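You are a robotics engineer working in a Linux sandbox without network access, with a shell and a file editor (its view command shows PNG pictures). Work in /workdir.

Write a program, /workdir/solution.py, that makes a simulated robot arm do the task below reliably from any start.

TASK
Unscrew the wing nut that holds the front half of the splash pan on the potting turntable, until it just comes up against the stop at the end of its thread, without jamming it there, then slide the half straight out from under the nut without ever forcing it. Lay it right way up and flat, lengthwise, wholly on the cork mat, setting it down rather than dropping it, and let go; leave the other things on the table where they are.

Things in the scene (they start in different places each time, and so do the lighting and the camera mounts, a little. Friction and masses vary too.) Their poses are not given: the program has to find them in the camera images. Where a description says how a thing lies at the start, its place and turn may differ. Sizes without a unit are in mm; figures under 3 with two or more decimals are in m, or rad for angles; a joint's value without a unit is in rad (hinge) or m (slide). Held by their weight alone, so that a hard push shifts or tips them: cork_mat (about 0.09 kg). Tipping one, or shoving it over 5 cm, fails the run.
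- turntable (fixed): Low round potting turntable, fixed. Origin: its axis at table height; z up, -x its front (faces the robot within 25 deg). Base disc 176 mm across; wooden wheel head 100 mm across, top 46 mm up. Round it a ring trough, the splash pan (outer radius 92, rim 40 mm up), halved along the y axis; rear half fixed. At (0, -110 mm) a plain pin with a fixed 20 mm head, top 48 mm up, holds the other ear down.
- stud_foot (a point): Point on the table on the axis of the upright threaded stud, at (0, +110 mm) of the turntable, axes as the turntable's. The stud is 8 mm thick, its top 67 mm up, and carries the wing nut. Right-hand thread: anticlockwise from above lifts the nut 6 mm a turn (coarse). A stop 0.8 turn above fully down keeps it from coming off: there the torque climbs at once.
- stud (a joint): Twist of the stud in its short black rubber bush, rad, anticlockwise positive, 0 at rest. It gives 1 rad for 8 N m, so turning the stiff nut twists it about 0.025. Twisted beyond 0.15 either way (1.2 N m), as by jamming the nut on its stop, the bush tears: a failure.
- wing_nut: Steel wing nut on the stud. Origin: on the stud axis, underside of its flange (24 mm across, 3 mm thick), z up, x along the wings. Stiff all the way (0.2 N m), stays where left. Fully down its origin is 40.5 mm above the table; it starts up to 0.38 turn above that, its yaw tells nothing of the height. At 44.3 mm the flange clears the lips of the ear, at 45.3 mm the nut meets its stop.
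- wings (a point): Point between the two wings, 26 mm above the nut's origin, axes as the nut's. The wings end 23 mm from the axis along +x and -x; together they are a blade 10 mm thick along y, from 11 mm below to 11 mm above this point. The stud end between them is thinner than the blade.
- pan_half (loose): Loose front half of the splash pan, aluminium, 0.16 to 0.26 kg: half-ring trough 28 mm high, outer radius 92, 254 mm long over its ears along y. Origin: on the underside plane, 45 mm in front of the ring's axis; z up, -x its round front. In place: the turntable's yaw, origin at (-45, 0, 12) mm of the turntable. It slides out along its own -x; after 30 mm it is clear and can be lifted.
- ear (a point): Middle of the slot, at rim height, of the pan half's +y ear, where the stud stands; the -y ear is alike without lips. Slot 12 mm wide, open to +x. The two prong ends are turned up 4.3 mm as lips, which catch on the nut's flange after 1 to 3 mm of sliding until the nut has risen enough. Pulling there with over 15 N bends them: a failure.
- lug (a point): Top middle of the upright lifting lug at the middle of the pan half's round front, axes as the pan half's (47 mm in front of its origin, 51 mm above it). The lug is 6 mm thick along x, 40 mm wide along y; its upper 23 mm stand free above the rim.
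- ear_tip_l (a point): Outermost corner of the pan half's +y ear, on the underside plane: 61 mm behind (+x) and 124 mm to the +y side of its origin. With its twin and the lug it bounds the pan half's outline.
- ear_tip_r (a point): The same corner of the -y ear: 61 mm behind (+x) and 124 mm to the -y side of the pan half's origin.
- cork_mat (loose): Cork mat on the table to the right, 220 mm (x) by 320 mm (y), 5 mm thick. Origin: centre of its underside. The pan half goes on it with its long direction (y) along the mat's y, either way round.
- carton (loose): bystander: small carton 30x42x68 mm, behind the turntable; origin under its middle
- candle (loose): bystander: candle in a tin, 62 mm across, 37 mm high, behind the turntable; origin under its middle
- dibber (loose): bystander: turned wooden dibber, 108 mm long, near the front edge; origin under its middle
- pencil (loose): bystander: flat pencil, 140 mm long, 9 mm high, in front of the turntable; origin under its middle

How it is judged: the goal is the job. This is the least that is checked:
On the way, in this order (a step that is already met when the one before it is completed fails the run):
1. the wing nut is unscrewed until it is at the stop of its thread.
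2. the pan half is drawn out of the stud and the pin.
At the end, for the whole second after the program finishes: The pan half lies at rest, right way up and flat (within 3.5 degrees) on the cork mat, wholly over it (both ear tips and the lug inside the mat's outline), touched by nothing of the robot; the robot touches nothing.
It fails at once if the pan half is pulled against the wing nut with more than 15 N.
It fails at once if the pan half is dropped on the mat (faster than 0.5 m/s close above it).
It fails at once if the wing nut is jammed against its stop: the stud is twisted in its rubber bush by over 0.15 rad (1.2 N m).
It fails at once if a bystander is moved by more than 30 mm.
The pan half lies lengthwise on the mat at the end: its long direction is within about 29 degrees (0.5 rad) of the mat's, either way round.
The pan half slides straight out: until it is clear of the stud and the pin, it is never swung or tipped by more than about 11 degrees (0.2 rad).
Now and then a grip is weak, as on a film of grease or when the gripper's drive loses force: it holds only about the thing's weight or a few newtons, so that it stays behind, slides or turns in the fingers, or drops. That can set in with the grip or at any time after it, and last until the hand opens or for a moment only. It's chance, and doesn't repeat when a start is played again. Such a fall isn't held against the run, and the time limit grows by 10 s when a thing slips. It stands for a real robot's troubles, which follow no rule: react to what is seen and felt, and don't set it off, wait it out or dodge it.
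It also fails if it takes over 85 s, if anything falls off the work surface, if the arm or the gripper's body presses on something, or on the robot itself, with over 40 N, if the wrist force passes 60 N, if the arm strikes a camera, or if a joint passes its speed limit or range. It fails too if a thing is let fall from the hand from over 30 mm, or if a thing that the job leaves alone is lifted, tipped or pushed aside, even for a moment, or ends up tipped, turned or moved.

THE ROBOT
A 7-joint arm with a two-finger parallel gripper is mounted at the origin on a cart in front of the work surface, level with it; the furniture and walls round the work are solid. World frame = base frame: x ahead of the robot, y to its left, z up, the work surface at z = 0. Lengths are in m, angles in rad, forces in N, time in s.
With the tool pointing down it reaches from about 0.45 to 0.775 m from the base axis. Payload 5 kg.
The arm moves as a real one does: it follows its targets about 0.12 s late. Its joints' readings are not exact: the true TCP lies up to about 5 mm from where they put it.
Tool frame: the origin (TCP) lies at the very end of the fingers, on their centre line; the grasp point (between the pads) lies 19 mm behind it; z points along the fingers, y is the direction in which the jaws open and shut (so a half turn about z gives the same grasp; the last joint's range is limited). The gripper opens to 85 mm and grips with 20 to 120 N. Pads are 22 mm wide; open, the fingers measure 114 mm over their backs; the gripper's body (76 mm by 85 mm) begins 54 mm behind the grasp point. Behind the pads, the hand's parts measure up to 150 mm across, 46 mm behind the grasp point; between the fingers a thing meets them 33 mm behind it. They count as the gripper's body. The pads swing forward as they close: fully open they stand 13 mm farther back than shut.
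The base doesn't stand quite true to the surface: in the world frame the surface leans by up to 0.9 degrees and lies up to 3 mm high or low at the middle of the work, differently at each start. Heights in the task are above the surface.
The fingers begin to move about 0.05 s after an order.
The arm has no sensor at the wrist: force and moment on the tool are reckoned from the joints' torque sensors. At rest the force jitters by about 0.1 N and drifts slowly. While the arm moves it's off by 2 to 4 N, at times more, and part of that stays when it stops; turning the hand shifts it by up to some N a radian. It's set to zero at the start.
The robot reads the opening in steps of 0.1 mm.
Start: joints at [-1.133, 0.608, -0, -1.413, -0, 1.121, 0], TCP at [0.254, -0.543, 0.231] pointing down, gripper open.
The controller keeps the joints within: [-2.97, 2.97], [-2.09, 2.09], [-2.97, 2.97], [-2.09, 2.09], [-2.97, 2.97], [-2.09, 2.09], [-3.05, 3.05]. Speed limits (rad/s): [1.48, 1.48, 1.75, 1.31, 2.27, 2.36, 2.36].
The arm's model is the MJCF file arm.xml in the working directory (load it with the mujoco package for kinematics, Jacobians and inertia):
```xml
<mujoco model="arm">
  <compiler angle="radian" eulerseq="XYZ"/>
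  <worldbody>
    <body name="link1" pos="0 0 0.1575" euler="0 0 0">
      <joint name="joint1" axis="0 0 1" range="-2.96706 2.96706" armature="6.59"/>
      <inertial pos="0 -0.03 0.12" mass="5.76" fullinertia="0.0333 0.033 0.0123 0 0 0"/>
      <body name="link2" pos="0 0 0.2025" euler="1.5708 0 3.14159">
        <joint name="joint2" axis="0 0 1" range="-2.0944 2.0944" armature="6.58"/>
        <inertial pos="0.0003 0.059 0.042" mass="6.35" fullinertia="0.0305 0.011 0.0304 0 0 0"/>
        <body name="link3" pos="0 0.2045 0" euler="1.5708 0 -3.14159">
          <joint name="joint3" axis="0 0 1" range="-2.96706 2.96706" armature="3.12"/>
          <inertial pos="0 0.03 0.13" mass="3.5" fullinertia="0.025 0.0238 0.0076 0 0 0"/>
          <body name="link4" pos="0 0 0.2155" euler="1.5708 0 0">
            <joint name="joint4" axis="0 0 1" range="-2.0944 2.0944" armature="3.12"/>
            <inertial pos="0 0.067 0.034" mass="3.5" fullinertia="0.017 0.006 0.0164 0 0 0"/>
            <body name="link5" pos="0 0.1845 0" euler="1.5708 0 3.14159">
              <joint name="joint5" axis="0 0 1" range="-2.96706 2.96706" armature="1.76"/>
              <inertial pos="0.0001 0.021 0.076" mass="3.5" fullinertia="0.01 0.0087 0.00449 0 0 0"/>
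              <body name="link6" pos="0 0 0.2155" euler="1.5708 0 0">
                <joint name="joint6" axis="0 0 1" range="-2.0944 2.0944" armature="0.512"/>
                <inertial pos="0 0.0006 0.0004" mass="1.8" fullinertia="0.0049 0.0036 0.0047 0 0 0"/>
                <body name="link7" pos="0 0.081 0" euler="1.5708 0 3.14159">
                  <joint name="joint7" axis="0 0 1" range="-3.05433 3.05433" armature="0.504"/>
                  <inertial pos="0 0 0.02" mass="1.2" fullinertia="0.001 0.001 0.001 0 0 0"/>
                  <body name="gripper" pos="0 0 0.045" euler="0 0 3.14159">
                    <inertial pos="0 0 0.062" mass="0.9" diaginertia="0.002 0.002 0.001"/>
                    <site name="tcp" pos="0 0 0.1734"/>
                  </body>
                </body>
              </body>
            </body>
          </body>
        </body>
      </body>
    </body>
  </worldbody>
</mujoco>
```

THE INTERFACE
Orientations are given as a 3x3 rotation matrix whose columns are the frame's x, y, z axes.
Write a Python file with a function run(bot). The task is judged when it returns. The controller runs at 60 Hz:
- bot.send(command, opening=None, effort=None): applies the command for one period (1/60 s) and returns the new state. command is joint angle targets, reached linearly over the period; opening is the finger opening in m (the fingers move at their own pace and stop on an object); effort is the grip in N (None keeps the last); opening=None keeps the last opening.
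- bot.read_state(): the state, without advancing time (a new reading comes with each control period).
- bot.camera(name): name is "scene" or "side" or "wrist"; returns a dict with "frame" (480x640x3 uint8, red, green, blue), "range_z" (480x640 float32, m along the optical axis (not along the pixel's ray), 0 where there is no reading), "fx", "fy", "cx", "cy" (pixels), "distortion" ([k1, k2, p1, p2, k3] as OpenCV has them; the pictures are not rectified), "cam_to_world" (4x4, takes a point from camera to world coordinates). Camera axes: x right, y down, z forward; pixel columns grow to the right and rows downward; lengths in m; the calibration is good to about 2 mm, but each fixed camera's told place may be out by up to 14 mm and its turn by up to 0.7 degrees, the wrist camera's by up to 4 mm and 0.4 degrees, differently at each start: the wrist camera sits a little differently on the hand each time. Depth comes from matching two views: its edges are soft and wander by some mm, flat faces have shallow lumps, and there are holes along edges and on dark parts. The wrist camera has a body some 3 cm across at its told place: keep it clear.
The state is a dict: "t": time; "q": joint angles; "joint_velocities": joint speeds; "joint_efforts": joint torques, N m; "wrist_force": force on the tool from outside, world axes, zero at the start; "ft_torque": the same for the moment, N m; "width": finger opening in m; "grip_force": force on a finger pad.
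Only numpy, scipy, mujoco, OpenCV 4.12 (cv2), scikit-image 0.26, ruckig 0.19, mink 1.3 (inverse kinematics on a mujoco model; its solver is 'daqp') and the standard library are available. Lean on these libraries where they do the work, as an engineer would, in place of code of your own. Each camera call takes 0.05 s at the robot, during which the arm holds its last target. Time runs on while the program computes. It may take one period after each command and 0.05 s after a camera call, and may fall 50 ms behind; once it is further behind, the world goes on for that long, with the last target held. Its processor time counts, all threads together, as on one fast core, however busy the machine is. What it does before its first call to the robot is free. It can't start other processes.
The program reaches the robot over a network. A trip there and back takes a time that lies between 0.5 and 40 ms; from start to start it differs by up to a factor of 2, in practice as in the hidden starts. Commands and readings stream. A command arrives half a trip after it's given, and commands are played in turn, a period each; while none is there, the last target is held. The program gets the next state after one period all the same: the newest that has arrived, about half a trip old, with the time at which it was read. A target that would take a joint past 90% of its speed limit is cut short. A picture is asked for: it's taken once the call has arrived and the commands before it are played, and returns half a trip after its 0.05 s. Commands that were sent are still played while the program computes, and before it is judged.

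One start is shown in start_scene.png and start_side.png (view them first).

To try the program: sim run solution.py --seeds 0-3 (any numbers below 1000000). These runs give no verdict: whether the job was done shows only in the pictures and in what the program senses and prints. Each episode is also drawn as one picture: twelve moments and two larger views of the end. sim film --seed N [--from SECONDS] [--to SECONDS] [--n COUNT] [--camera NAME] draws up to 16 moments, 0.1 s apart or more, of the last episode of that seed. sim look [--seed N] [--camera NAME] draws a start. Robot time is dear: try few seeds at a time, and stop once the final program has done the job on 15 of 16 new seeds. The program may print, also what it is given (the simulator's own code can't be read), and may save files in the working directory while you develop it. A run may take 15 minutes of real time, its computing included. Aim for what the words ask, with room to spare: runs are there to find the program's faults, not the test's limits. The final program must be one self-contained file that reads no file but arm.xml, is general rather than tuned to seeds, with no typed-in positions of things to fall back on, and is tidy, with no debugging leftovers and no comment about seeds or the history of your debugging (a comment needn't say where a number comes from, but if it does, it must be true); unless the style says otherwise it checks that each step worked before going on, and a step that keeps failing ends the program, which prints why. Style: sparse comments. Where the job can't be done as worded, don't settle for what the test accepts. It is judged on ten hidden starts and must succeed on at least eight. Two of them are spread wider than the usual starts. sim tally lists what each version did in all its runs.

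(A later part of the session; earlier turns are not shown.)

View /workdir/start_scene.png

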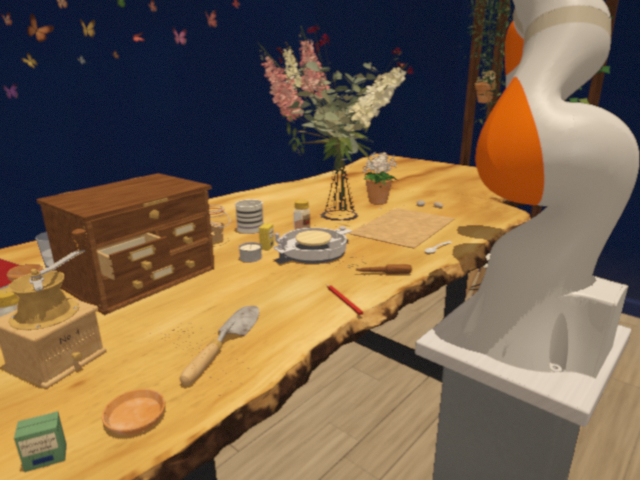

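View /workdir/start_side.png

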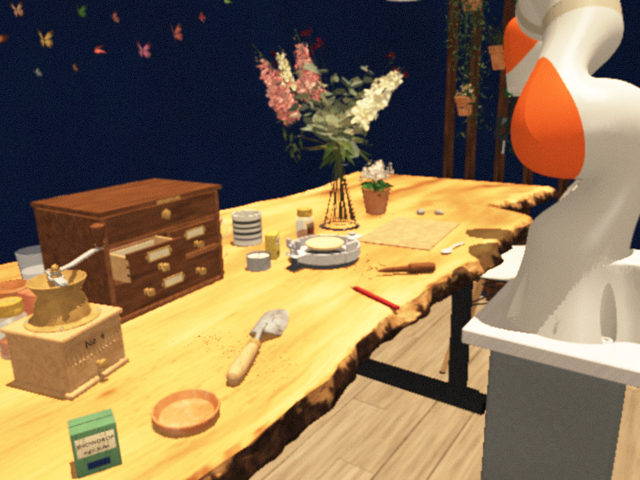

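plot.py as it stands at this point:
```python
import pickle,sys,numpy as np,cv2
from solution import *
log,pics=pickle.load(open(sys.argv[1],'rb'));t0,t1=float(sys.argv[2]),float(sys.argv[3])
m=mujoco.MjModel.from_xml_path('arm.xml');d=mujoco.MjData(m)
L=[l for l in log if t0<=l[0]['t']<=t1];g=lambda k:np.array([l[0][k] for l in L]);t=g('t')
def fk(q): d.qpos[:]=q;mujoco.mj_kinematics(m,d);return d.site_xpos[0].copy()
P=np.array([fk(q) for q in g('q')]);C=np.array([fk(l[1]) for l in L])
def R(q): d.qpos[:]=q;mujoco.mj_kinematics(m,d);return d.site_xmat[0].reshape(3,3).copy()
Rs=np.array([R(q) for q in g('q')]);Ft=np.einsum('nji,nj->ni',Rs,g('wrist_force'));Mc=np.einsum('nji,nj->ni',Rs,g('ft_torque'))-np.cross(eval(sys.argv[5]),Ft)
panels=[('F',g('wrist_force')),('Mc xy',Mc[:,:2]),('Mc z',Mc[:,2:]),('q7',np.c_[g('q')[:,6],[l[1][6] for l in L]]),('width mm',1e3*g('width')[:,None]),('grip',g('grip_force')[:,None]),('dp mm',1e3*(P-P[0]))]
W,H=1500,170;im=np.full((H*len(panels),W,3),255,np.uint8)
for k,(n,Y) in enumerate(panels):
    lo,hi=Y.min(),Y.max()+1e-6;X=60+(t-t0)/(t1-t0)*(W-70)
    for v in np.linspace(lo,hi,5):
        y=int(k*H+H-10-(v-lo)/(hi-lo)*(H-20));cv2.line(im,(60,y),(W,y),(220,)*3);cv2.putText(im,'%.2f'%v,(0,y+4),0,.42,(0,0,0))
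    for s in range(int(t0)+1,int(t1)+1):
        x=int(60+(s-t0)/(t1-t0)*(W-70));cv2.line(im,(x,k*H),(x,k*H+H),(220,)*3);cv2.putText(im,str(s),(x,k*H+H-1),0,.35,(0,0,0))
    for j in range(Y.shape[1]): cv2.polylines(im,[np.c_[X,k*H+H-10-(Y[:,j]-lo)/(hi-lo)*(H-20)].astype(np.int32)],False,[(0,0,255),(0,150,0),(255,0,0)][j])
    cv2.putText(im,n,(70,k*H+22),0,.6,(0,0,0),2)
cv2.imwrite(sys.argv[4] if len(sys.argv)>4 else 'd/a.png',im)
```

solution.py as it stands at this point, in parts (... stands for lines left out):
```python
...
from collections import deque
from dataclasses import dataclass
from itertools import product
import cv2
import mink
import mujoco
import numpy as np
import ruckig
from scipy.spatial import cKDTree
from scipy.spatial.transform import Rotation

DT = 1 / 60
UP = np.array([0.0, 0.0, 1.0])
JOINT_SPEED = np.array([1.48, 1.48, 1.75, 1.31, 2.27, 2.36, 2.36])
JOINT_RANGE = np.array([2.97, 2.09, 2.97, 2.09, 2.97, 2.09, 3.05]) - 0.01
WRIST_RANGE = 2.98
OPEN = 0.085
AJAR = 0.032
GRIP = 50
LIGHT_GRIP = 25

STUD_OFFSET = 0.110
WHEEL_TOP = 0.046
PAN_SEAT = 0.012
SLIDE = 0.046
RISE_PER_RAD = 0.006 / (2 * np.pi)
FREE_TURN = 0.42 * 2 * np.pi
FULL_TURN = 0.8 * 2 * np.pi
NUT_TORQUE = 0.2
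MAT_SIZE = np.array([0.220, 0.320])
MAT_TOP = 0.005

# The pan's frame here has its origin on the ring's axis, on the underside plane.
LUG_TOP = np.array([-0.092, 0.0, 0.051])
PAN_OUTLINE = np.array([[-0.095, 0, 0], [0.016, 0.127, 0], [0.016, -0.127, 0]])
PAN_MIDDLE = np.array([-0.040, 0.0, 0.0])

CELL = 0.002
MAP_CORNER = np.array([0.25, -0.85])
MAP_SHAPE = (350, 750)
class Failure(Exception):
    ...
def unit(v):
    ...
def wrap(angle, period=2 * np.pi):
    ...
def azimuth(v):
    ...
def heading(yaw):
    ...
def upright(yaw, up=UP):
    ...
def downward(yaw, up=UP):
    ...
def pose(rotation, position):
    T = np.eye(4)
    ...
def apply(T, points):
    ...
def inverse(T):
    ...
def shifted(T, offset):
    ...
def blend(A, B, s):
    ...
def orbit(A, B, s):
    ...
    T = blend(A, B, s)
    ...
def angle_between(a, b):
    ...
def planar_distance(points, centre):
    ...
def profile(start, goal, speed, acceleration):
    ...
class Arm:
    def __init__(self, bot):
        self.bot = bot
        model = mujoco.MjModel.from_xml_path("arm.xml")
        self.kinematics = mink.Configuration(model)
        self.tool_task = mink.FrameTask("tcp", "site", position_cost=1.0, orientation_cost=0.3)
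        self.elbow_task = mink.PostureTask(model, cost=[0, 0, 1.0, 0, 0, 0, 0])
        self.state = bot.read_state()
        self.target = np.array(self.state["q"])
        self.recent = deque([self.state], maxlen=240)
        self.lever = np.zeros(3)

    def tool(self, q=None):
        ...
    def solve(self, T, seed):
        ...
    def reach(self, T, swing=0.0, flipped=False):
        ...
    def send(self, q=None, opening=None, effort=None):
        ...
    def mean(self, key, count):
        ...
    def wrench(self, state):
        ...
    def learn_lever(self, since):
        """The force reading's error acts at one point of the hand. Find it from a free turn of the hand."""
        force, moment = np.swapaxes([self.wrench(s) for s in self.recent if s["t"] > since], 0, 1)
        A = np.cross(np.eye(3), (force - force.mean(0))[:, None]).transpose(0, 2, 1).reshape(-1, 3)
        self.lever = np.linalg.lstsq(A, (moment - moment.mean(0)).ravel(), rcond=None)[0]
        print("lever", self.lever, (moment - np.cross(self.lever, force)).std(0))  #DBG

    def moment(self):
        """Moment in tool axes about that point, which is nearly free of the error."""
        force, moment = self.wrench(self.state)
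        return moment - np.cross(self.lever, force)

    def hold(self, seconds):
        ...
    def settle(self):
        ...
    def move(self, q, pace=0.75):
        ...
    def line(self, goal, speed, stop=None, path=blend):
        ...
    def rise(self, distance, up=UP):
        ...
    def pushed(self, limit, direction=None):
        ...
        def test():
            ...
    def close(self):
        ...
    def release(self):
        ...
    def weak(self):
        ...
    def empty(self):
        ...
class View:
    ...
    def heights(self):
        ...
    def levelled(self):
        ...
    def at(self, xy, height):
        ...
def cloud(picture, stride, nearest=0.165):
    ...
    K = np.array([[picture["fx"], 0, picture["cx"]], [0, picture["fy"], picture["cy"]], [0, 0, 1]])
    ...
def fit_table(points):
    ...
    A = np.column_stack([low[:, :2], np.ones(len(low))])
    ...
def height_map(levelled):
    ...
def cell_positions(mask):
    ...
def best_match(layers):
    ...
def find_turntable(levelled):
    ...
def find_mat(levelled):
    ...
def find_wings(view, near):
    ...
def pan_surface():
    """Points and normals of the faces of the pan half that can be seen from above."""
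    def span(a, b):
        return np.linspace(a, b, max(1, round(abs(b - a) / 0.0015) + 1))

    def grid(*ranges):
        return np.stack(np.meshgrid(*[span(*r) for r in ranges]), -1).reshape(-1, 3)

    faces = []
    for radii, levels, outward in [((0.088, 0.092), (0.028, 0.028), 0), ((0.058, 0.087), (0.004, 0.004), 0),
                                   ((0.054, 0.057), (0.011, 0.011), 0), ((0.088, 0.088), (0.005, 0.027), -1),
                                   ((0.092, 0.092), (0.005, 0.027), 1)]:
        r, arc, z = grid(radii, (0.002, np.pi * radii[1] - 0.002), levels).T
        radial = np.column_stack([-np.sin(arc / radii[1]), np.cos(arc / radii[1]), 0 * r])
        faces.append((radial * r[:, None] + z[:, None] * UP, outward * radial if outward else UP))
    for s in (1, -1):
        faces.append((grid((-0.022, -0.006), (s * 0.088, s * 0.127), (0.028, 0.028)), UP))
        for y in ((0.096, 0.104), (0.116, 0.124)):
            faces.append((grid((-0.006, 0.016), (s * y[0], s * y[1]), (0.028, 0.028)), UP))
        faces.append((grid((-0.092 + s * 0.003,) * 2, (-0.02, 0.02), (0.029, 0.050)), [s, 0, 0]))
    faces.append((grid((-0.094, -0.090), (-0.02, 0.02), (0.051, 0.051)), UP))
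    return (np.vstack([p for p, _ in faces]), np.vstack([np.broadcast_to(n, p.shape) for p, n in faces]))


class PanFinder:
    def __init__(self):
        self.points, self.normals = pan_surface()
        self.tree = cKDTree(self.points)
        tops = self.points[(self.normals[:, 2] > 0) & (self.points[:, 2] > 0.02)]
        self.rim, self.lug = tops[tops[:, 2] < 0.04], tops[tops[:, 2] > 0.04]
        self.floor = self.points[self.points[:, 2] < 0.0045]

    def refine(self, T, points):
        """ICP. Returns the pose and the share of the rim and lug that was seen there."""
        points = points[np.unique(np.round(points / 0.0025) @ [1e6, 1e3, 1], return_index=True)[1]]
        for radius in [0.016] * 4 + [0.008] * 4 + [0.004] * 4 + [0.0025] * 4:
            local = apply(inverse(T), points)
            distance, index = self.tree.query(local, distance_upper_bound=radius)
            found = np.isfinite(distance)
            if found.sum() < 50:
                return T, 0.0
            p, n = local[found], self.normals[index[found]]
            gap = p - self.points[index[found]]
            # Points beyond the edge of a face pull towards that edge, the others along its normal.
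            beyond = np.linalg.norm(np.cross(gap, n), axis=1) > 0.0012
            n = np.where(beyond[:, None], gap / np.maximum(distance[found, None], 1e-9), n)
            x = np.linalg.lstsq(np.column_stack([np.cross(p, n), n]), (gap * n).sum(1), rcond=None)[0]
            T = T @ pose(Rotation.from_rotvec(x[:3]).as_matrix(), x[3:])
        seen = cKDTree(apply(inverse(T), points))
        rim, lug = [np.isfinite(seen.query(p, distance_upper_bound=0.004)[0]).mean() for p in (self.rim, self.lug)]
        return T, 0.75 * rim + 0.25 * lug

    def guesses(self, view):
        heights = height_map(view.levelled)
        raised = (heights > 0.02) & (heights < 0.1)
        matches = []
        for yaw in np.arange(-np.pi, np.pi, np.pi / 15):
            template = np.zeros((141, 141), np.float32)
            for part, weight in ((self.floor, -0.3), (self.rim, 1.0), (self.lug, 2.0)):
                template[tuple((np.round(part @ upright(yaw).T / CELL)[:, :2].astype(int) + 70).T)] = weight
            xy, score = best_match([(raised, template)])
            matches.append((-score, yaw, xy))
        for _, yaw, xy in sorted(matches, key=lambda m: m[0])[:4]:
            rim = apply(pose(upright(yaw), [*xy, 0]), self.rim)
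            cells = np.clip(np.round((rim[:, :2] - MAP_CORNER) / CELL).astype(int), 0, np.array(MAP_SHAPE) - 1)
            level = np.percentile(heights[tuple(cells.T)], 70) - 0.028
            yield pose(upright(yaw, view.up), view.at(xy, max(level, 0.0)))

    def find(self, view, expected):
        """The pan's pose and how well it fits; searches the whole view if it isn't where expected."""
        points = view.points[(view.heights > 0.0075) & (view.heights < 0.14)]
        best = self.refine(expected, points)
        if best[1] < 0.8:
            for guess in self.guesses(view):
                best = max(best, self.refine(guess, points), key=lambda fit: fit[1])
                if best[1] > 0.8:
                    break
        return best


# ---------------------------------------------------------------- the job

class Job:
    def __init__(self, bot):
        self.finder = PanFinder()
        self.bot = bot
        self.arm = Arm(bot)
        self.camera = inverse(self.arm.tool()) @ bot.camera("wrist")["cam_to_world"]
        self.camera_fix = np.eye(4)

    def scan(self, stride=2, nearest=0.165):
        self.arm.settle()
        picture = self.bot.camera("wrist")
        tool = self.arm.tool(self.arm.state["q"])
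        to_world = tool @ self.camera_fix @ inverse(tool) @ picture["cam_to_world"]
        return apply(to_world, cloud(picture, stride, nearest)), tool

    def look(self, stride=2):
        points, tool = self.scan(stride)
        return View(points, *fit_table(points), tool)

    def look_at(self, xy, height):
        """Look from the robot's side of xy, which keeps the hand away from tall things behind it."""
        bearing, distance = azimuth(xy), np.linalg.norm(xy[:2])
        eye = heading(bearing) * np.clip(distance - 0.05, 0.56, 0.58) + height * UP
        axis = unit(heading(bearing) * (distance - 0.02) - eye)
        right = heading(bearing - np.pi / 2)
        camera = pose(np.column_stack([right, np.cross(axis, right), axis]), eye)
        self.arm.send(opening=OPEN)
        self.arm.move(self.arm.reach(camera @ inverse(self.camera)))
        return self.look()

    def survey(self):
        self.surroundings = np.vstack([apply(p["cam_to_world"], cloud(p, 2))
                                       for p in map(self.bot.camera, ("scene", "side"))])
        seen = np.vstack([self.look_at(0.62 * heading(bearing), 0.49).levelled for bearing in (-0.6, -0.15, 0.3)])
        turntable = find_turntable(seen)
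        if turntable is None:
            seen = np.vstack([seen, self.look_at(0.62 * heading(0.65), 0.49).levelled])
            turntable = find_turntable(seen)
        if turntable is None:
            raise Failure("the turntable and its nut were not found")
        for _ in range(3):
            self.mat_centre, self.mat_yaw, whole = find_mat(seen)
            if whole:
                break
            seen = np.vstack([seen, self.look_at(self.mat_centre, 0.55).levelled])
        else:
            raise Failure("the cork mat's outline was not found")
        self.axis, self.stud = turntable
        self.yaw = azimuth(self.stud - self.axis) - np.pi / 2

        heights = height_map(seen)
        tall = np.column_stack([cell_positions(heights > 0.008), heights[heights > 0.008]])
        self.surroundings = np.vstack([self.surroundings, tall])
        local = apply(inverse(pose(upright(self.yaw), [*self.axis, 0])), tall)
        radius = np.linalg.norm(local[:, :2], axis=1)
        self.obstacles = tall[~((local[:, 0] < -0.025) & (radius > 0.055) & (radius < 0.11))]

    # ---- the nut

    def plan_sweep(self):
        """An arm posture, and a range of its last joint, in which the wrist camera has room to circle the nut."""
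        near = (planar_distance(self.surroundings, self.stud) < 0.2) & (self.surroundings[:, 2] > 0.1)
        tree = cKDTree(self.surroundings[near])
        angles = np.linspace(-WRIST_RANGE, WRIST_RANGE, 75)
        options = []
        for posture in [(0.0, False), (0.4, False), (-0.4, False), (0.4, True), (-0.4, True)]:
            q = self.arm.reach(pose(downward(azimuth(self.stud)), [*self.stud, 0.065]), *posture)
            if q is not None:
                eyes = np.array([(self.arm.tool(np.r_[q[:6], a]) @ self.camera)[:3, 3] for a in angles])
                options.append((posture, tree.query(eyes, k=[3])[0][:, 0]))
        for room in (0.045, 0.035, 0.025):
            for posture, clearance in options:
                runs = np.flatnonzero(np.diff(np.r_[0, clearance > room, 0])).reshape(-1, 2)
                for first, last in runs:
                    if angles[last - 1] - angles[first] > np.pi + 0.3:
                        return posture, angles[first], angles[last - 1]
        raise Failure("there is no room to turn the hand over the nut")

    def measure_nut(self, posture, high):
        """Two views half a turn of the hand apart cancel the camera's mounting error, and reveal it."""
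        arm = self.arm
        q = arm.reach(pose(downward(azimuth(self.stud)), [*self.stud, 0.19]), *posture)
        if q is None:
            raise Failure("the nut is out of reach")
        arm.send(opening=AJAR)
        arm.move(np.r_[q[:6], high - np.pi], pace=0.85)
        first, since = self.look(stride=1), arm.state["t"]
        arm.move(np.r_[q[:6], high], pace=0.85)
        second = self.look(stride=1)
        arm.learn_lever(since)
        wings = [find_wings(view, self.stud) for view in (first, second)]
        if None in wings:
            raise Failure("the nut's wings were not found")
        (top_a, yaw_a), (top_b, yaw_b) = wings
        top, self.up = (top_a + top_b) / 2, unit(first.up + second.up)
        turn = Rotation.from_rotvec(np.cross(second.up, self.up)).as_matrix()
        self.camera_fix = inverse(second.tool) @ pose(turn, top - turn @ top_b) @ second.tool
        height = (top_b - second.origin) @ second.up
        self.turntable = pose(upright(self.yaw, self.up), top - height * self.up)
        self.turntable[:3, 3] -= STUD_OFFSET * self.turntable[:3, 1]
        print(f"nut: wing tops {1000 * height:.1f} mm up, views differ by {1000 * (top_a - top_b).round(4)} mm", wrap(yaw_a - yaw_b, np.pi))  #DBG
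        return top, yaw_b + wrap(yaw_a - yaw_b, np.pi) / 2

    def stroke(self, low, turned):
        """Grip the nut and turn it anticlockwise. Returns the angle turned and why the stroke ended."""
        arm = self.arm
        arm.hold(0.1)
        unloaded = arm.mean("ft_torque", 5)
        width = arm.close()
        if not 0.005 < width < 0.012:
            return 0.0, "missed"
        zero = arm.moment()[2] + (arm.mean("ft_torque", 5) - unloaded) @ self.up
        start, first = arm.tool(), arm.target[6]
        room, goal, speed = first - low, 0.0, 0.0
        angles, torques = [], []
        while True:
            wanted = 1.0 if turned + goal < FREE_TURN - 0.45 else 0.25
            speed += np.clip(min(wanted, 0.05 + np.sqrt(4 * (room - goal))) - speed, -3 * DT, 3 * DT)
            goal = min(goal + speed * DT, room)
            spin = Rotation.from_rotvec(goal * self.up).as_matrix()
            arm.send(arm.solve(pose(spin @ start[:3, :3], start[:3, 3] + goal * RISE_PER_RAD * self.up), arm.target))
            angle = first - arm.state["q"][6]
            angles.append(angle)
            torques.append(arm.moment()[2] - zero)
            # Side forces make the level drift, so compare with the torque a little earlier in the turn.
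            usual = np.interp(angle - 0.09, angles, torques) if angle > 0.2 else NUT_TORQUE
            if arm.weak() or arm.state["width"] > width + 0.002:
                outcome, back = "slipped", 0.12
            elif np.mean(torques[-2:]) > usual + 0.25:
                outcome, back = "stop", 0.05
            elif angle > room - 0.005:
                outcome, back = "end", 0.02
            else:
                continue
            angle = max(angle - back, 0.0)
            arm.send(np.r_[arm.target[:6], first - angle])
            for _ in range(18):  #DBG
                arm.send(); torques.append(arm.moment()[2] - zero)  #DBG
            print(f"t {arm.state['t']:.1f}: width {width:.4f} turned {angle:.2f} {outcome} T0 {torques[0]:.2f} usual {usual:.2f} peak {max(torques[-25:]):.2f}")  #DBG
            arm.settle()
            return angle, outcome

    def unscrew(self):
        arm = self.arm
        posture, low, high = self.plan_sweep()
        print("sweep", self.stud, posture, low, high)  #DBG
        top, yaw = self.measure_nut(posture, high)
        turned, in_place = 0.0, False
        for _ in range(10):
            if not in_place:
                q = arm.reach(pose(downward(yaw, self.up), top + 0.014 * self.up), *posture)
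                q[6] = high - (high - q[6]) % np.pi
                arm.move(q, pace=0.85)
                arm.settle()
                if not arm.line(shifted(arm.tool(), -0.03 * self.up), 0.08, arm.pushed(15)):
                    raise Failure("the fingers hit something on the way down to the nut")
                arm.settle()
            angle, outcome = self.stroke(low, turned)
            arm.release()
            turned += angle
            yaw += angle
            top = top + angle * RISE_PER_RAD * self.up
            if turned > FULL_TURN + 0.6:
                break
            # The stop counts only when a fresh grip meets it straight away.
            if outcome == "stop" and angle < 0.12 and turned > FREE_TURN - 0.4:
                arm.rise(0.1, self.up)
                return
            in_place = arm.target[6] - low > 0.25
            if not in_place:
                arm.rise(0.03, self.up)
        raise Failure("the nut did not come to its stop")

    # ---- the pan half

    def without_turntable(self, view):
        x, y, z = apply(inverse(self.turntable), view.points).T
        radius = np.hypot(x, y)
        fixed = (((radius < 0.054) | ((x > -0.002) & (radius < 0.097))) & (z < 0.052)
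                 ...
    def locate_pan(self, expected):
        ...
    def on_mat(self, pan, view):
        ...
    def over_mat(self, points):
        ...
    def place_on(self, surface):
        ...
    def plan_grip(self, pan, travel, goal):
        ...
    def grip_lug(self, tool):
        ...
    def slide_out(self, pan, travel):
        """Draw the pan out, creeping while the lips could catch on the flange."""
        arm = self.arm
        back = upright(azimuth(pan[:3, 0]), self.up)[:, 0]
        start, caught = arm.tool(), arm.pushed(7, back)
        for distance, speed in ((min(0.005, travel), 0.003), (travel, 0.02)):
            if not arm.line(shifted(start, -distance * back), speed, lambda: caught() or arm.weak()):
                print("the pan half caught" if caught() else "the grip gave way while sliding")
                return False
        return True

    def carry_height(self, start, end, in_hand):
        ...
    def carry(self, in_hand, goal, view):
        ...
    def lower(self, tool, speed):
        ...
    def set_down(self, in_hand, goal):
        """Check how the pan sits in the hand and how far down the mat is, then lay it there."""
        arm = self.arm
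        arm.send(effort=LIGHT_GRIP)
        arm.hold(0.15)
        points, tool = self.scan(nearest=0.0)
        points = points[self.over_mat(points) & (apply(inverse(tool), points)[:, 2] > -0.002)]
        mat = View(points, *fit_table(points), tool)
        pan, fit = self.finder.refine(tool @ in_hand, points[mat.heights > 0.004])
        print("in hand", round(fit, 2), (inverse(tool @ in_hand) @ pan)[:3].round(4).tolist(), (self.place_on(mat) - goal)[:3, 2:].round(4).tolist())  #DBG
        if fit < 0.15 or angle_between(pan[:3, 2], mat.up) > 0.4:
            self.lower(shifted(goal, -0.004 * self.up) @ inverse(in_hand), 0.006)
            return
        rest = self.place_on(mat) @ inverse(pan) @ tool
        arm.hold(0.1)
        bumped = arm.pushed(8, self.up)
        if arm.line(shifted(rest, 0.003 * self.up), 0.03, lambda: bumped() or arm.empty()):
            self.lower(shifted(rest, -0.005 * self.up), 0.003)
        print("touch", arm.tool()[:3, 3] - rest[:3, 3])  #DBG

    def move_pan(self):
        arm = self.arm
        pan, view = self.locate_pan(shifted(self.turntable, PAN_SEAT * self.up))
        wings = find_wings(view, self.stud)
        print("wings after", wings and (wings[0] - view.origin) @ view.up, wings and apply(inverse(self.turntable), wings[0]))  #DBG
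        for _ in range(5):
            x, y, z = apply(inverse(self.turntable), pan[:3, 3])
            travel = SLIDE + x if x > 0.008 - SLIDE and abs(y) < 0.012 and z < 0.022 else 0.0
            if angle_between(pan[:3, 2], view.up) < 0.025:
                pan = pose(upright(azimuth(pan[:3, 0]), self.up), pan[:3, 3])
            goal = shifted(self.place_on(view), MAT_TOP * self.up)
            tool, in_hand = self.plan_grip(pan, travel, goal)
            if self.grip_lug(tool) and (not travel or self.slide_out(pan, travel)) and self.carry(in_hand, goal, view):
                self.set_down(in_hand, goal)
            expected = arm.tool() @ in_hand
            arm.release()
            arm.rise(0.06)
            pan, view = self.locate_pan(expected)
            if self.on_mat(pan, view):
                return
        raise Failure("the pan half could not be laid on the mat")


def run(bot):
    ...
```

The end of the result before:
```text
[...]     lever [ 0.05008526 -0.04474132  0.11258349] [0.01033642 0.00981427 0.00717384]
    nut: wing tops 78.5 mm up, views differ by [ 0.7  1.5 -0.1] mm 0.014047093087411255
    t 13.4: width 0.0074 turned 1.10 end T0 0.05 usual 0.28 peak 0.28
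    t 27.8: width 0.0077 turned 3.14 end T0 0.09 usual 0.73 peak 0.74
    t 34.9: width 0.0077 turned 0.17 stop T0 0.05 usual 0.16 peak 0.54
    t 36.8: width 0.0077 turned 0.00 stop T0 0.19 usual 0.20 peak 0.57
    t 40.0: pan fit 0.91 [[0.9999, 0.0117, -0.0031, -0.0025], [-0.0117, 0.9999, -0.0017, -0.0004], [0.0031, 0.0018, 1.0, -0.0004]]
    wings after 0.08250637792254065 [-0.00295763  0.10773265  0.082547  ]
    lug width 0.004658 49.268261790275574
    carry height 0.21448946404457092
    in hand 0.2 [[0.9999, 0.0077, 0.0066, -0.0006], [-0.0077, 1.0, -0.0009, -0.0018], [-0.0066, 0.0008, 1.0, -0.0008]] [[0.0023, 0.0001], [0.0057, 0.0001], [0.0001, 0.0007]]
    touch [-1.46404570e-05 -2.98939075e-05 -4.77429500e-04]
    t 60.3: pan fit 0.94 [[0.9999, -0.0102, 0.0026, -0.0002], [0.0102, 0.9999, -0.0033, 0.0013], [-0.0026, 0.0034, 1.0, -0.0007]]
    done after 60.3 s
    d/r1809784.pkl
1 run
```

```bash
cd /workdir; sed -i "s/('Mc z',Mc\[:,2:\])/('Mc z, raw',np.c_[Mc[:,2],-g('ft_torque')[:,2]])/" plot.py; python plot.py d/r1803673.pkl 23 29.5 d/a.png [-.119,-.166,.306]; cat > off3.py <<'E'
import pickle,sys
from solution import *
np.set_printoptions(precision=3,suppress=True,linewidth=200)
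log,pics=pickle.load(open(sys.argv[1],'rb'))
for n,s,c in pics[3:6]:
    p=apply(c['cam_to_world'],cloud(c,2));L=View(p,*fit_table(p),None).levelled
    k=L[(L[:,2]>.09)&(L[:,0]<.67)&(L[:,1]<.2)];print(len(k),k[:20])
cv2.imwrite('d/b.png',np.hstack([pics[i][2]['frame'][...,::-1] for i in (3,-2,-1)]))
E
python off3.py d/r1809784.pkl
```

View /workdir/d/a.png

View /workdir/d/b.png

```text
11 [[ 0.659 -0.294  0.216]
 [ 0.66  -0.295  0.214]
 [ 0.659 -0.294  0.216]
 [ 0.659 -0.295  0.215]
 [ 0.658 -0.293  0.216]
 [ 0.658 -0.294  0.216]
 [ 0.659 -0.292  0.214]
 [ 0.657 -0.293  0.215]
 [ 0.657 -0.293  0.214]
 [ 0.657 -0.292  0.213]
 [ 0.658 -0.291  0.21 ]]
0 []
0 []
```

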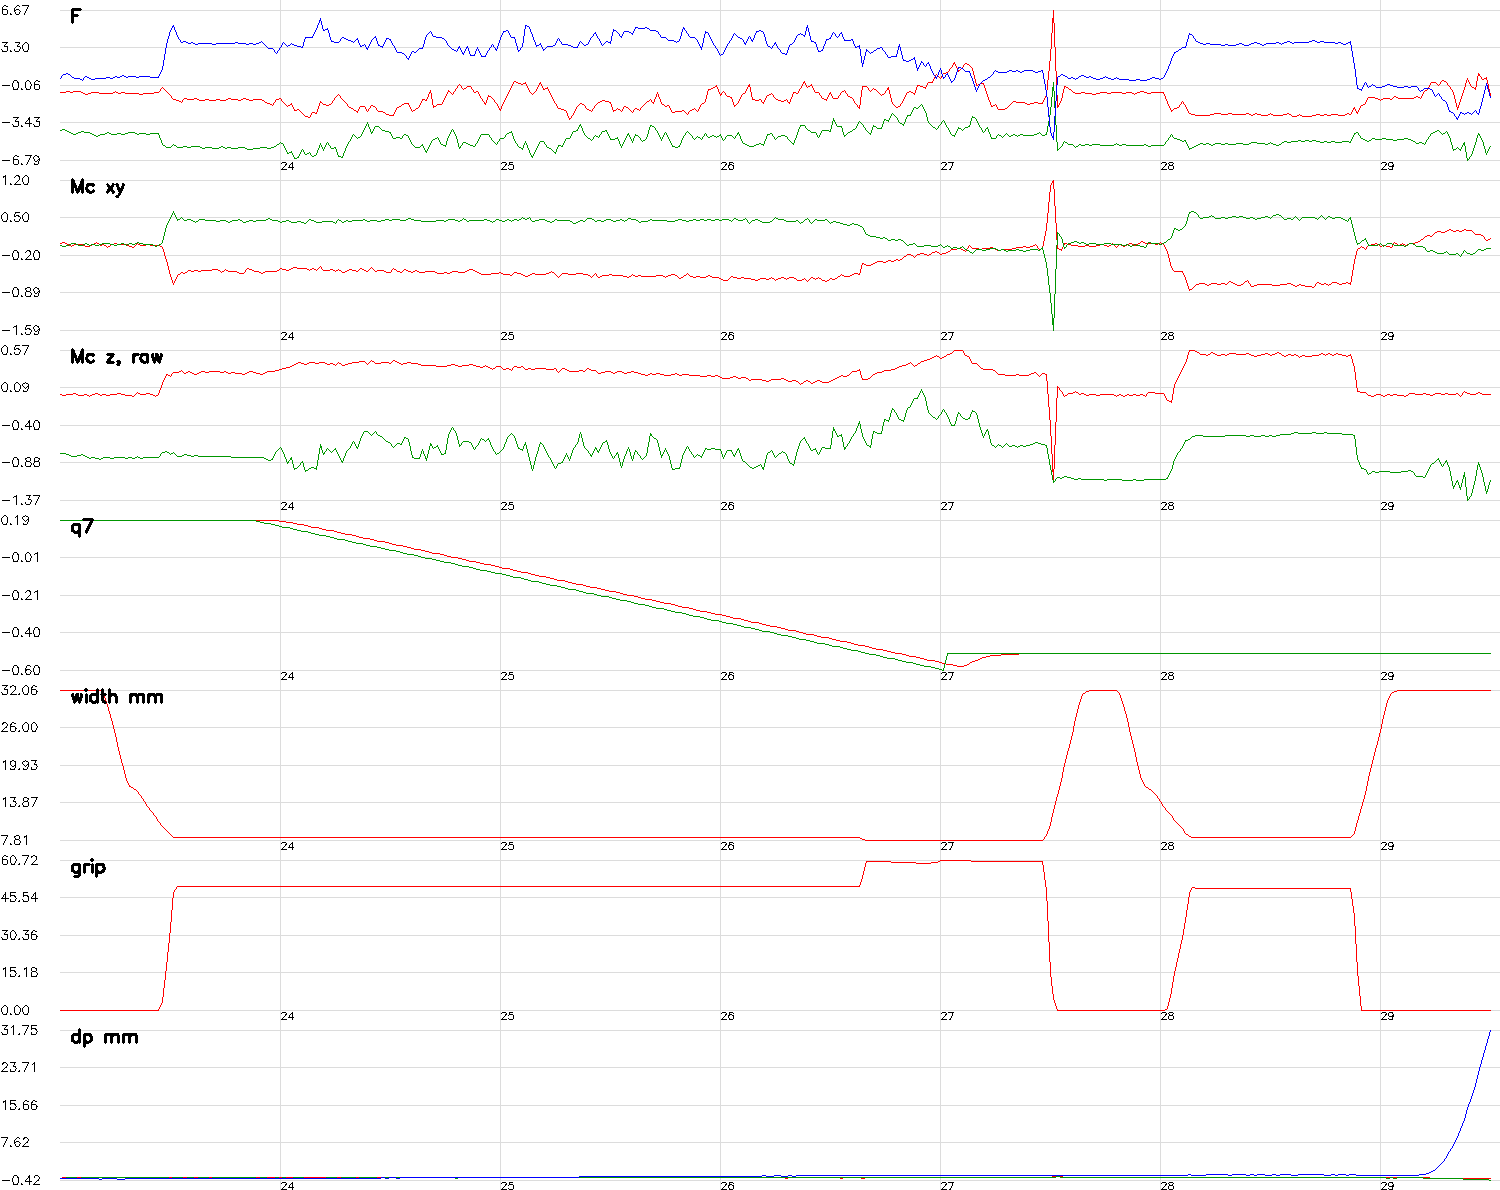

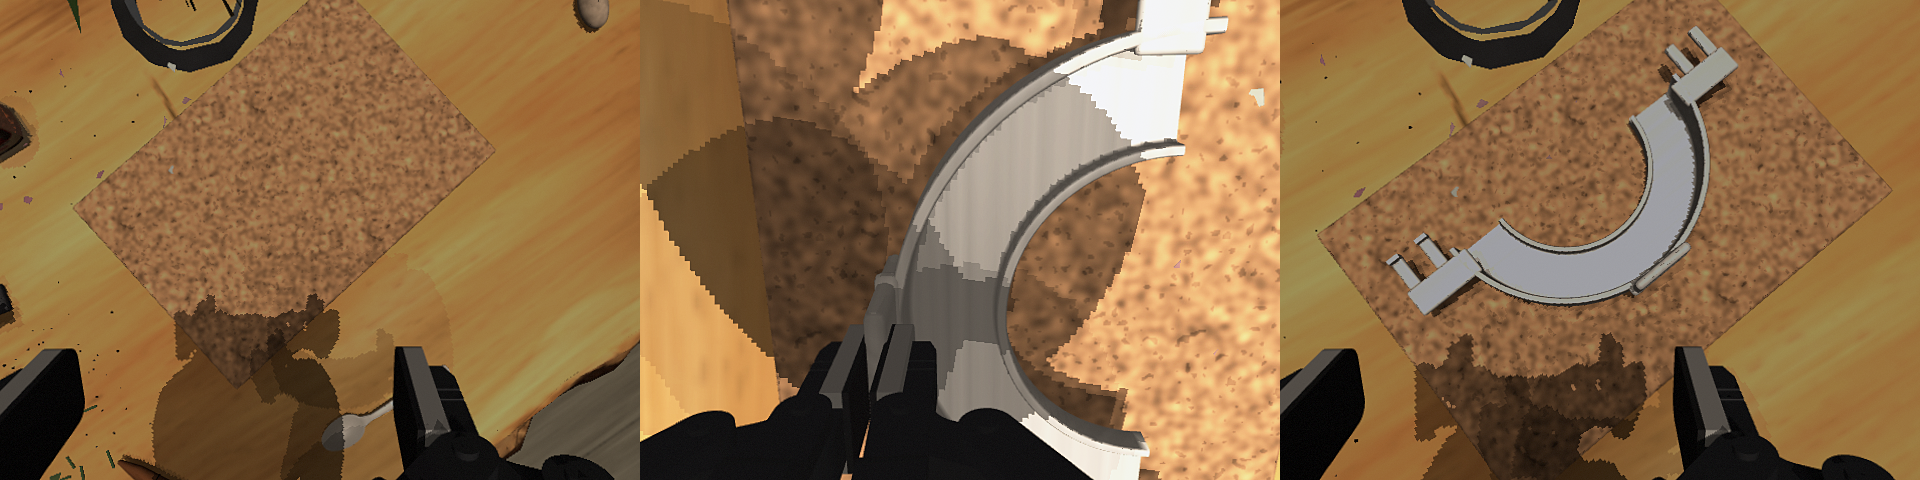

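```bash
cd /workdir; cat > an3.py <<'E'
import pickle,sys,numpy as np,cv2
from solution import *
m=mujoco.MjModel.from_xml_path('arm.xml');d=mujoco.MjData(m)
def R(q): d.qpos[:]=q;mujoco.mj_kinematics(m,d);return d.site_xmat[0].reshape(3,3).copy()
runs=[('1759657',[.0806,.0228,.0262],9,22),('1759625',[-.0055,.0747,-.0421],9.5,26),('1797813',[.0129,-.0463,.1694],12,28),('1803673',[-.119,-.166,.306],9,30),('1809784',[.05,-.0447,.1126],10,38)]
W,H=1600,240;im=np.full((H*len(runs),W,3),255,np.uint8)
for k,(f,r,t0,t1) in enumerate(runs):
    L=[l[0] for l in pickle.load(open(f'd/r{f}.pkl','rb'))[0] if t0<l[0]['t']<t1];t=np.array([s['t'] for s in L])
    F=np.array([s['wrist_force']@R(s['q']) for s in L]);M=np.array([s['ft_torque']@R(s['q']) for s in L])-np.cross(r,F)
    D=np.cross(np.eye(3),np.array([0,0,.165])-r);C=D@D.T+.02**2*np.eye(3);g=np.linalg.solve(C[:2,:2],C[:2,2]);print(f,g)
    for v in np.arange(-.4,1.01,.2):
        y=int(k*H+H*(1-v)/1.5);cv2.line(im,(0,y),(W,y),(200,)*3);cv2.putText(im,'%.1f'%v,(0,y),0,.4,(0,0,0))
    for Y,c in((M[:,2],(0,0,255)),(M[:,2]-M[:,:2]@g,(255,0,0))):
        cv2.polylines(im,[np.c_[(t-t0)/(t1-t0)*W,k*H+H*(1-np.clip(Y,-.5,1))/1.5].astype(np.int32)],False,c)
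cv2.imwrite('d/a.png',im)
E
python an3.py
```

View /workdir/d/a.png

```text
1759657 [0.56888023 0.16092394]
1759625 [-0.02631183  0.35736252]
1797813 [-0.1353491   0.48578787]
1803673 [0.82732607 1.1540851 ]
1809784 [ 0.8328671  -0.74458318]
```

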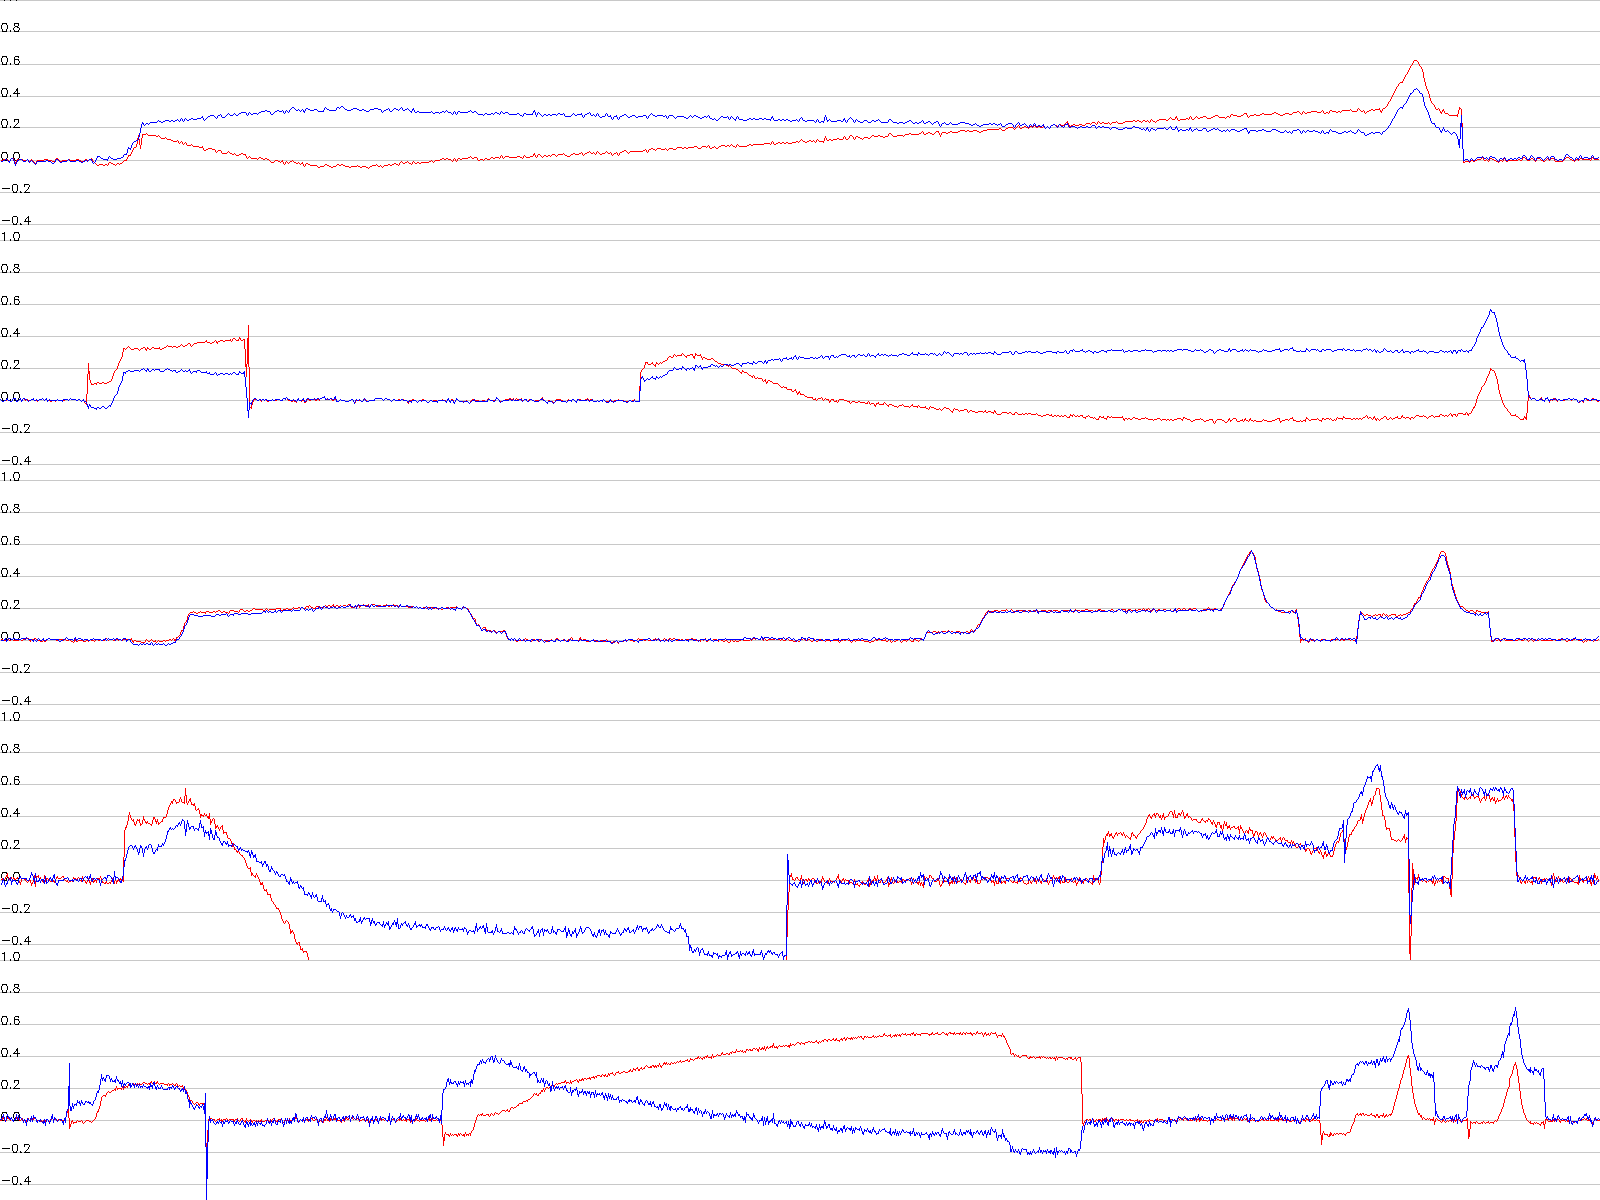

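```bash
cd /workdir; cat > ed.py <<'E'
s=open('solution.py').read()
def rep(a,b):
    global s
    assert s.count(a)==1,(s.count(a),a)
    s=s.replace(a,b)
def between(a,b,new):
    global s
    i=s.index(a);j=s.index(b,i) if b else len(s)
    s=s[:i]+new+s[j:]
def save(): open('solution.py','w').write(s)
E
python - <<'E'
exec(open('ed.py').read())
rep("        self.lever = np.zeros(3)\n","        self.lever = np.zeros(3)\n        self.side_gain = np.zeros(2)\n")
rep('''        print("lever"''','''        arm = np.cross(np.eye(3), FLANGE_TO_PADS - self.lever)
        spread = arm @ arm.T + 0.02 ** 2 * np.eye(3)
        self.side_gain = np.linalg.solve(spread[:2, :2], spread[:2, 2])
        print("lever"''')
between("    def moment(","    def hold(",'''    def twist(self):
        """Two readings of the torque about the tool's axis, both taken about that point to cancel the error.

        Real side forces on the pads leak into the first, real tilting moments into the second.
        """
        force, moment = self.wrench(self.state)
        moment = moment - np.cross(self.lever, force)
        return moment[2] - np.array([0.0, moment[:2] @ self.side_gain])

''')
rep("OPEN = 0.085\n","FLANGE_TO_PADS = np.array([0.0, 0.0, 0.165])\nOPEN = 0.085\n")
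rep("NUT_TORQUE = 0.2\n","NUT_TORQUE = 0.2\nWINGS_AT_STOP = 0.0823\n")
rep("return top, yaw_b + wrap(yaw_a - yaw_b, np.pi) / 2","return top, yaw_b + wrap(yaw_a - yaw_b, np.pi) / 2, height")
between("    def stroke(","    # ---- the pan half",'''    def stroke(self, low, free, likely):
        """Grip the nut and turn it anticlockwise. Returns the angle turned and why the stroke ended.

        The stop cannot come before the angle free, and is not expected before the angle likely.
        """
        arm = self.arm
        arm.hold(0.1)
        unloaded = arm.mean("ft_torque", 5)
        width = arm.close()
        if not 0.005 < width < 0.012:
            return 0.0, "missed"
        zero = arm.twist() + (arm.mean("ft_torque", 5) - unloaded) @ self.up
        start, first = arm.tool(), arm.target[6]
        room, goal, speed = first - low, 0.0, 0.0
        angles, torques = [], []
        while True:
            wanted = 1.1 if goal < free - 0.45 else 0.5 if goal < likely - 0.3 else 0.25
            speed += np.clip(min(wanted, 0.08 + np.sqrt(4 * (room - goal))) - speed, -3 * DT, 3 * DT)
            goal = min(goal + speed * DT, room)
            spin = Rotation.from_rotvec(goal * self.up).as_matrix()
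            arm.send(arm.solve(pose(spin @ start[:3, :3], start[:3, 3] + goal * RISE_PER_RAD * self.up), arm.target))
            angle = first - arm.state["q"][6]
            angles.append(angle)
            torques.append(arm.twist() - zero)
            # The readings drift as the hand turns, so look for a climb over the last bit of the turn.
            now = np.mean(torques[-2:], axis=0)
            if angle < 0.17:
                climb = now.max() - NUT_TORQUE - 0.06
            else:
                before = np.searchsorted(angles, angle - 0.08)
                climb = (now - np.mean(torques[before - 3:before + 1], axis=0)).max()
            if arm.weak() or arm.state["width"] > width + 0.002:
                outcome, back = "slipped", 0.12
            elif climb > (0.4 if angle < free - 0.2 else 0.16):
                outcome, back = "stop", 0.04
            elif angle > room - 0.01:
                outcome, back = "end", 0.02
            else:
                continue
            angle = max(angle - back, 0.0)
            arm.send(np.r_[arm.target[:6], first - angle])
            for _ in range(12):  #DBG
                arm.send(); torques.append(arm.twist() - zero)  #DBG
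            print(f"t {arm.state['t']:.1f}: width {width:.4f} turned {angle:.2f} {outcome} T0 {torques[0][0]:.2f} before {torques[max(0, len(torques) - 40)].round(2)} peak {np.max(torques[-25:], 0).round(2)}")  #DBG
            arm.settle()
            return angle, outcome

    def nut_is_up(self):
        view = self.look(stride=1)
        wings = find_wings(view, self.stud)
        print("wings after", wings and (wings[0] - view.origin) @ view.up)  #DBG
        return wings is not None and (wings[0] - view.origin) @ view.up > WINGS_AT_STOP - 0.0007

    def unscrew(self):
        arm = self.arm
        posture, low, high = self.plan_sweep()
        print("sweep", self.stud, posture, low, high)  #DBG
        top, yaw, height = self.measure_nut(posture, high)
        likely = (WINGS_AT_STOP - height) / RISE_PER_RAD
        turned, in_place, previous = 0.0, False, None
        for _ in range(10):
            if not in_place:
                q = arm.reach(pose(downward(yaw, self.up), top + 0.014 * self.up), *posture)
                q[6] = high - (high - q[6]) % np.pi
                arm.move(q, pace=0.85)
                arm.settle()
                if not arm.line(shifted(arm.tool(), -0.03 * self.up), 0.08, arm.pushed(15)):
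                    raise Failure("the fingers hit something on the way down to the nut")
                arm.settle()
            angle, outcome = self.stroke(low, FREE_TURN - turned, likely - turned)
            arm.release()
            if outcome in ("slipped", "missed"):
                print(f"the grip on the nut {outcome}; gripping again")
            turned += angle
            yaw += angle
            top = top + angle * RISE_PER_RAD * self.up
            if turned > FULL_TURN + 0.6:
                break
            # The stop counts only when a fresh grip meets it again straight away.
            confirmed = outcome == previous == "stop" and angle < 0.1
            in_place = not confirmed and arm.target[6] - low > (0.1 if outcome == "stop" else 0.25)
            if not in_place:
                arm.rise(0.125 if confirmed else 0.03, self.up)
            if confirmed and self.nut_is_up():
                return
            previous = outcome
        raise Failure("the nut did not come to its stop")

''')
between("        wings = find_wings(view, self.stud)\n        print(\"wings after\", wings and (wings[0] - view.origin) @ view.up, wings","        for _ in range(5)","")
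rep("(radius < 0.11))]","(radius < 0.11))]")
rep("        self.obstacles = tall[~((local[:, 0] < -0.025) & (radius > 0.055) & (radius < 0.11))]","        pan = (local[:, 0] < -0.025) & (radius > 0.055) & (radius < 0.11)\n        self.obstacles = tall[~pan & (tall[:, 2] < 0.1)]")
rep("fit < 0.15","fit < 0.08")
rep("((min(0.005, travel), 0.003), (travel, 0.02))","((min(0.006, travel), 0.0035), (travel, 0.025))")
save()
E
cat > inject.py <<'E'

# test only: let go of the pan DELAY s after the lift has begun
_Log.send0=_Log.send
def _send(s,c,opening=None,effort=None):
    t0=getattr(s,'t0',None)
    if t0 is not None and not getattr(s,'over',False):
        dt=s.log[-1][0]['t']-t0
        if dt>DELAY+.35: s.over=True; opening=opening or 0.0
        elif dt>DELAY: opening=opening or 0.014
    return s.send0(c,opening,effort)
_Log.send=_send
_carry=Job.carry
def carry(self,*a):
    if not hasattr(self.bot,'t0'): self.bot.t0=self.arm.state['t']
    return _carry(self,*a)
Job.carry=carry
E
cat > inj.sh <<'E'
(cat solution.py wrap_tail.py inject.py; echo "DELAY=$2") > devi.py; sim run devi.py --seeds $1 | grep -v drawn
E
bash inj.sh 3 0.05; bash inj.sh 9 1.3;  bash inj.sh 4 1.8
```

```text
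seed 3: ran (50.78 s, 0.79 s of it while the program computed)
  peaks (forces smoothed over 0.04 s; joint_speed as a share of its limit): {'wrist_N': 9.37, 'joint_speed': 0.85}
  printed:
    sweep [0.561 0.114] (0.0, False) -2.98 2.98
    lever [0.039246   0.00744889 0.06084966] [0.00634884 0.00678411 0.00573804]
    nut: wing tops 78.9 mm up, views differ by [2.4 0.2 0.1] mm -0.009137645671173367
    t 18.0: width 0.0077 turned 3.99 stop T0 0.06 before [0.47 0.07] peak [0.71 0.33]
    t 20.6: width 0.0077 turned 0.01 stop T0 0.19 before [0.19 0.19] peak [0.52 0.52]
    wings after 0.08267135195351523
    t 25.0: pan fit 0.94 [[0.9999, -0.0136, -0.0053, -0.0009], [0.0136, 0.9999, -0.0013, -0.0005], [0.0053, 0.0012, 1.0, -0.0001]]
    lug width 0.004658 49.26903963088989
    carry height 0.07678580689430237
    the lift went wrong
    t 35.6: pan fit 0.98 [[0.9798, -0.0107, -0.1997, 0.0068], [0.0109, 0.9999, -0.0003, 0.0011], [0.1996, -0.0019, 0.9799, 0.0057]]
    lug width 0.006438999999999999 48.74881911557168
    carry height 0.07678580689430237
    in hand 0.2 [[0.9998, 0.0178, -0.0133, 0.0005], [-0.0178, 0.9998, 0.0002, -0.0023], [0.0133, 0.0, 0.9999, 0.0011]] [[0.0025, 0.0001], [0.0043, 0.0], [0.0001, -0.0001]]
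    touch [-6.21669898e-05 -3.55997576e-06 -6.08994952e-04]
    t 49.1: pan fit 0.94 [[0.9998, -0.004, -0.0182, 0.0001], [0.0039, 1.0, -0.0054, 0.0011], [0.0182, 0.0053, 0.9998, 0.0009]]
    done after 49.1 s
    d/r1829201.pkl
1 run
seed 9: ran (58.33 s, 1.62 s of it while the program computed)
  peaks (forces smoothed over 0.04 s; joint_speed as a share of its limit): {'wrist_N': 13.5, 'joint_speed': 0.85}
  printed:
    sweep [0.525 0.196] (0.0, False) -2.98 2.98
    lever [-0.07072676 -0.06487663 -0.03594888] [0.00819206 0.00826985 0.00795264]
    nut: wing tops 77.8 mm up, views differ by [ 5.1 -1.4  0.1] mm 0.009862629110826582
    t 17.3: width 0.0078 turned 4.39 end T0 0.01 before [-0.14  0.25] peak [-0.11  0.26]
    t 25.1: width 0.0077 turned 0.63 stop T0 0.08 before [0.14 0.25] peak [0.37 0.5 ]
    t 26.9: width 0.0077 turned 0.00 stop T0 0.20 before [0.2 0.2] peak [0.48 0.52]
    wings after 0.08283450848899304
    t 29.6: pan fit 0.91 [[0.9999, -0.0117, -0.0023, -0.0015], [0.0117, 0.9999, -0.0001, -0.0002], [0.0023, 0.0001, 1.0, -0.0003]]
    lug width 0.004658 49.16483938694
    carry height 0.06628597232699394
    the pan half was lost
    t 42.0: pan fit 0.78 [[0.9528, -0.2963, -0.0668, -0.021], [0.287, 0.9502, -0.1212, 0.1079], [0.0994, 0.0963, 0.9904, -0.0554]]
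    lug width 0.004658 49.63978886604309
    carry height 0.06515366661548615
    in hand 0.21 [[0.9998, -0.0207, 0.0044, 0.0006], [0.0207, 0.9998, -0.0004, -0.0033], [-0.0044, 0.0005, 1.0, -0.0002]] [[0.0028, -0.0], [0.0049, -0.0], [-0.0001, 0.0004]]
    touch [-9.30200611e-05  1.09337347e-05 -5.97726262e-04]
    t 56.9: pan fit 0.93 [[0.9999, -0.0102, 0.001, -0.0], [0.0102, 0.9999, -0.0049, -0.0021], [-0.001, 0.0049, 1.0, -0.0004]]
    done after 56.9 s
    d/r1838215.pkl
1 run
seed 4: ran (49.42 s, 1.27 s of it while the program computed)
  peaks (forces smoothed over 0.04 s; joint_speed as a share of its limit): {'wrist_N': 12.44, 'joint_speed': 0.85}
  printed:
    sweep [0.612 0.12 ] (0.0, False) -2.98 2.98
    lever [-0.04569168  0.03499457  0.15303038] [0.01170779 0.0105085  0.00546898]
    nut: wing tops 78.6 mm up, views differ by [4.  0.6 0.2] mm 0.008075586480826846
    t 16.8: width 0.0082 turned 3.99 stop T0 0.05 before [0.09 0.34] peak [0.34 0.56]
    t 18.7: width 0.0082 turned 0.02 stop T0 0.07 before [0.07 0.08] peak [0.52 0.5 ]
    wings after 0.08226415878087415
    t 21.8: pan fit 0.92 [[1.0, 0.0047, -0.0048, -0.0004], [-0.0047, 1.0, -0.0013, -0.0003], [0.0048, 0.0014, 1.0, -0.0002]]
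    lug width 0.004795 49.51547026634216
    carry height 0.07640164750814438
    the pan half was lost
    t 34.0: pan fit 0.85 [[0.985, 0.0927, -0.1455, -0.006], [-0.1002, 0.9939, -0.0454, 0.0632], [0.1405, 0.0593, 0.9883, -0.0634]]
    lug width 0.004795 49.92557108402252
    carry height 0.06600128936767578
    in hand 0.19 [[1.0, 0.0067, 0.0058, -0.0006], [-0.0067, 1.0, 0.0024, -0.0019], [-0.0058, -0.0025, 1.0, -0.0009]] [[0.0028, -0.0], [0.0046, -0.0], [-0.0, -0.0004]]
    touch [-7.52180089e-05  1.75826429e-05 -5.58117497e-04]
    t 48.0: pan fit 0.96 [[1.0, 0.0055, 0.0033, 0.0003], [-0.0055, 1.0, 0.0001, 0.0014], [-0.0033, -0.0001, 1.0, -0.0003]]
    done after 48.0 s
    d/r1846093.pkl
1 run
```

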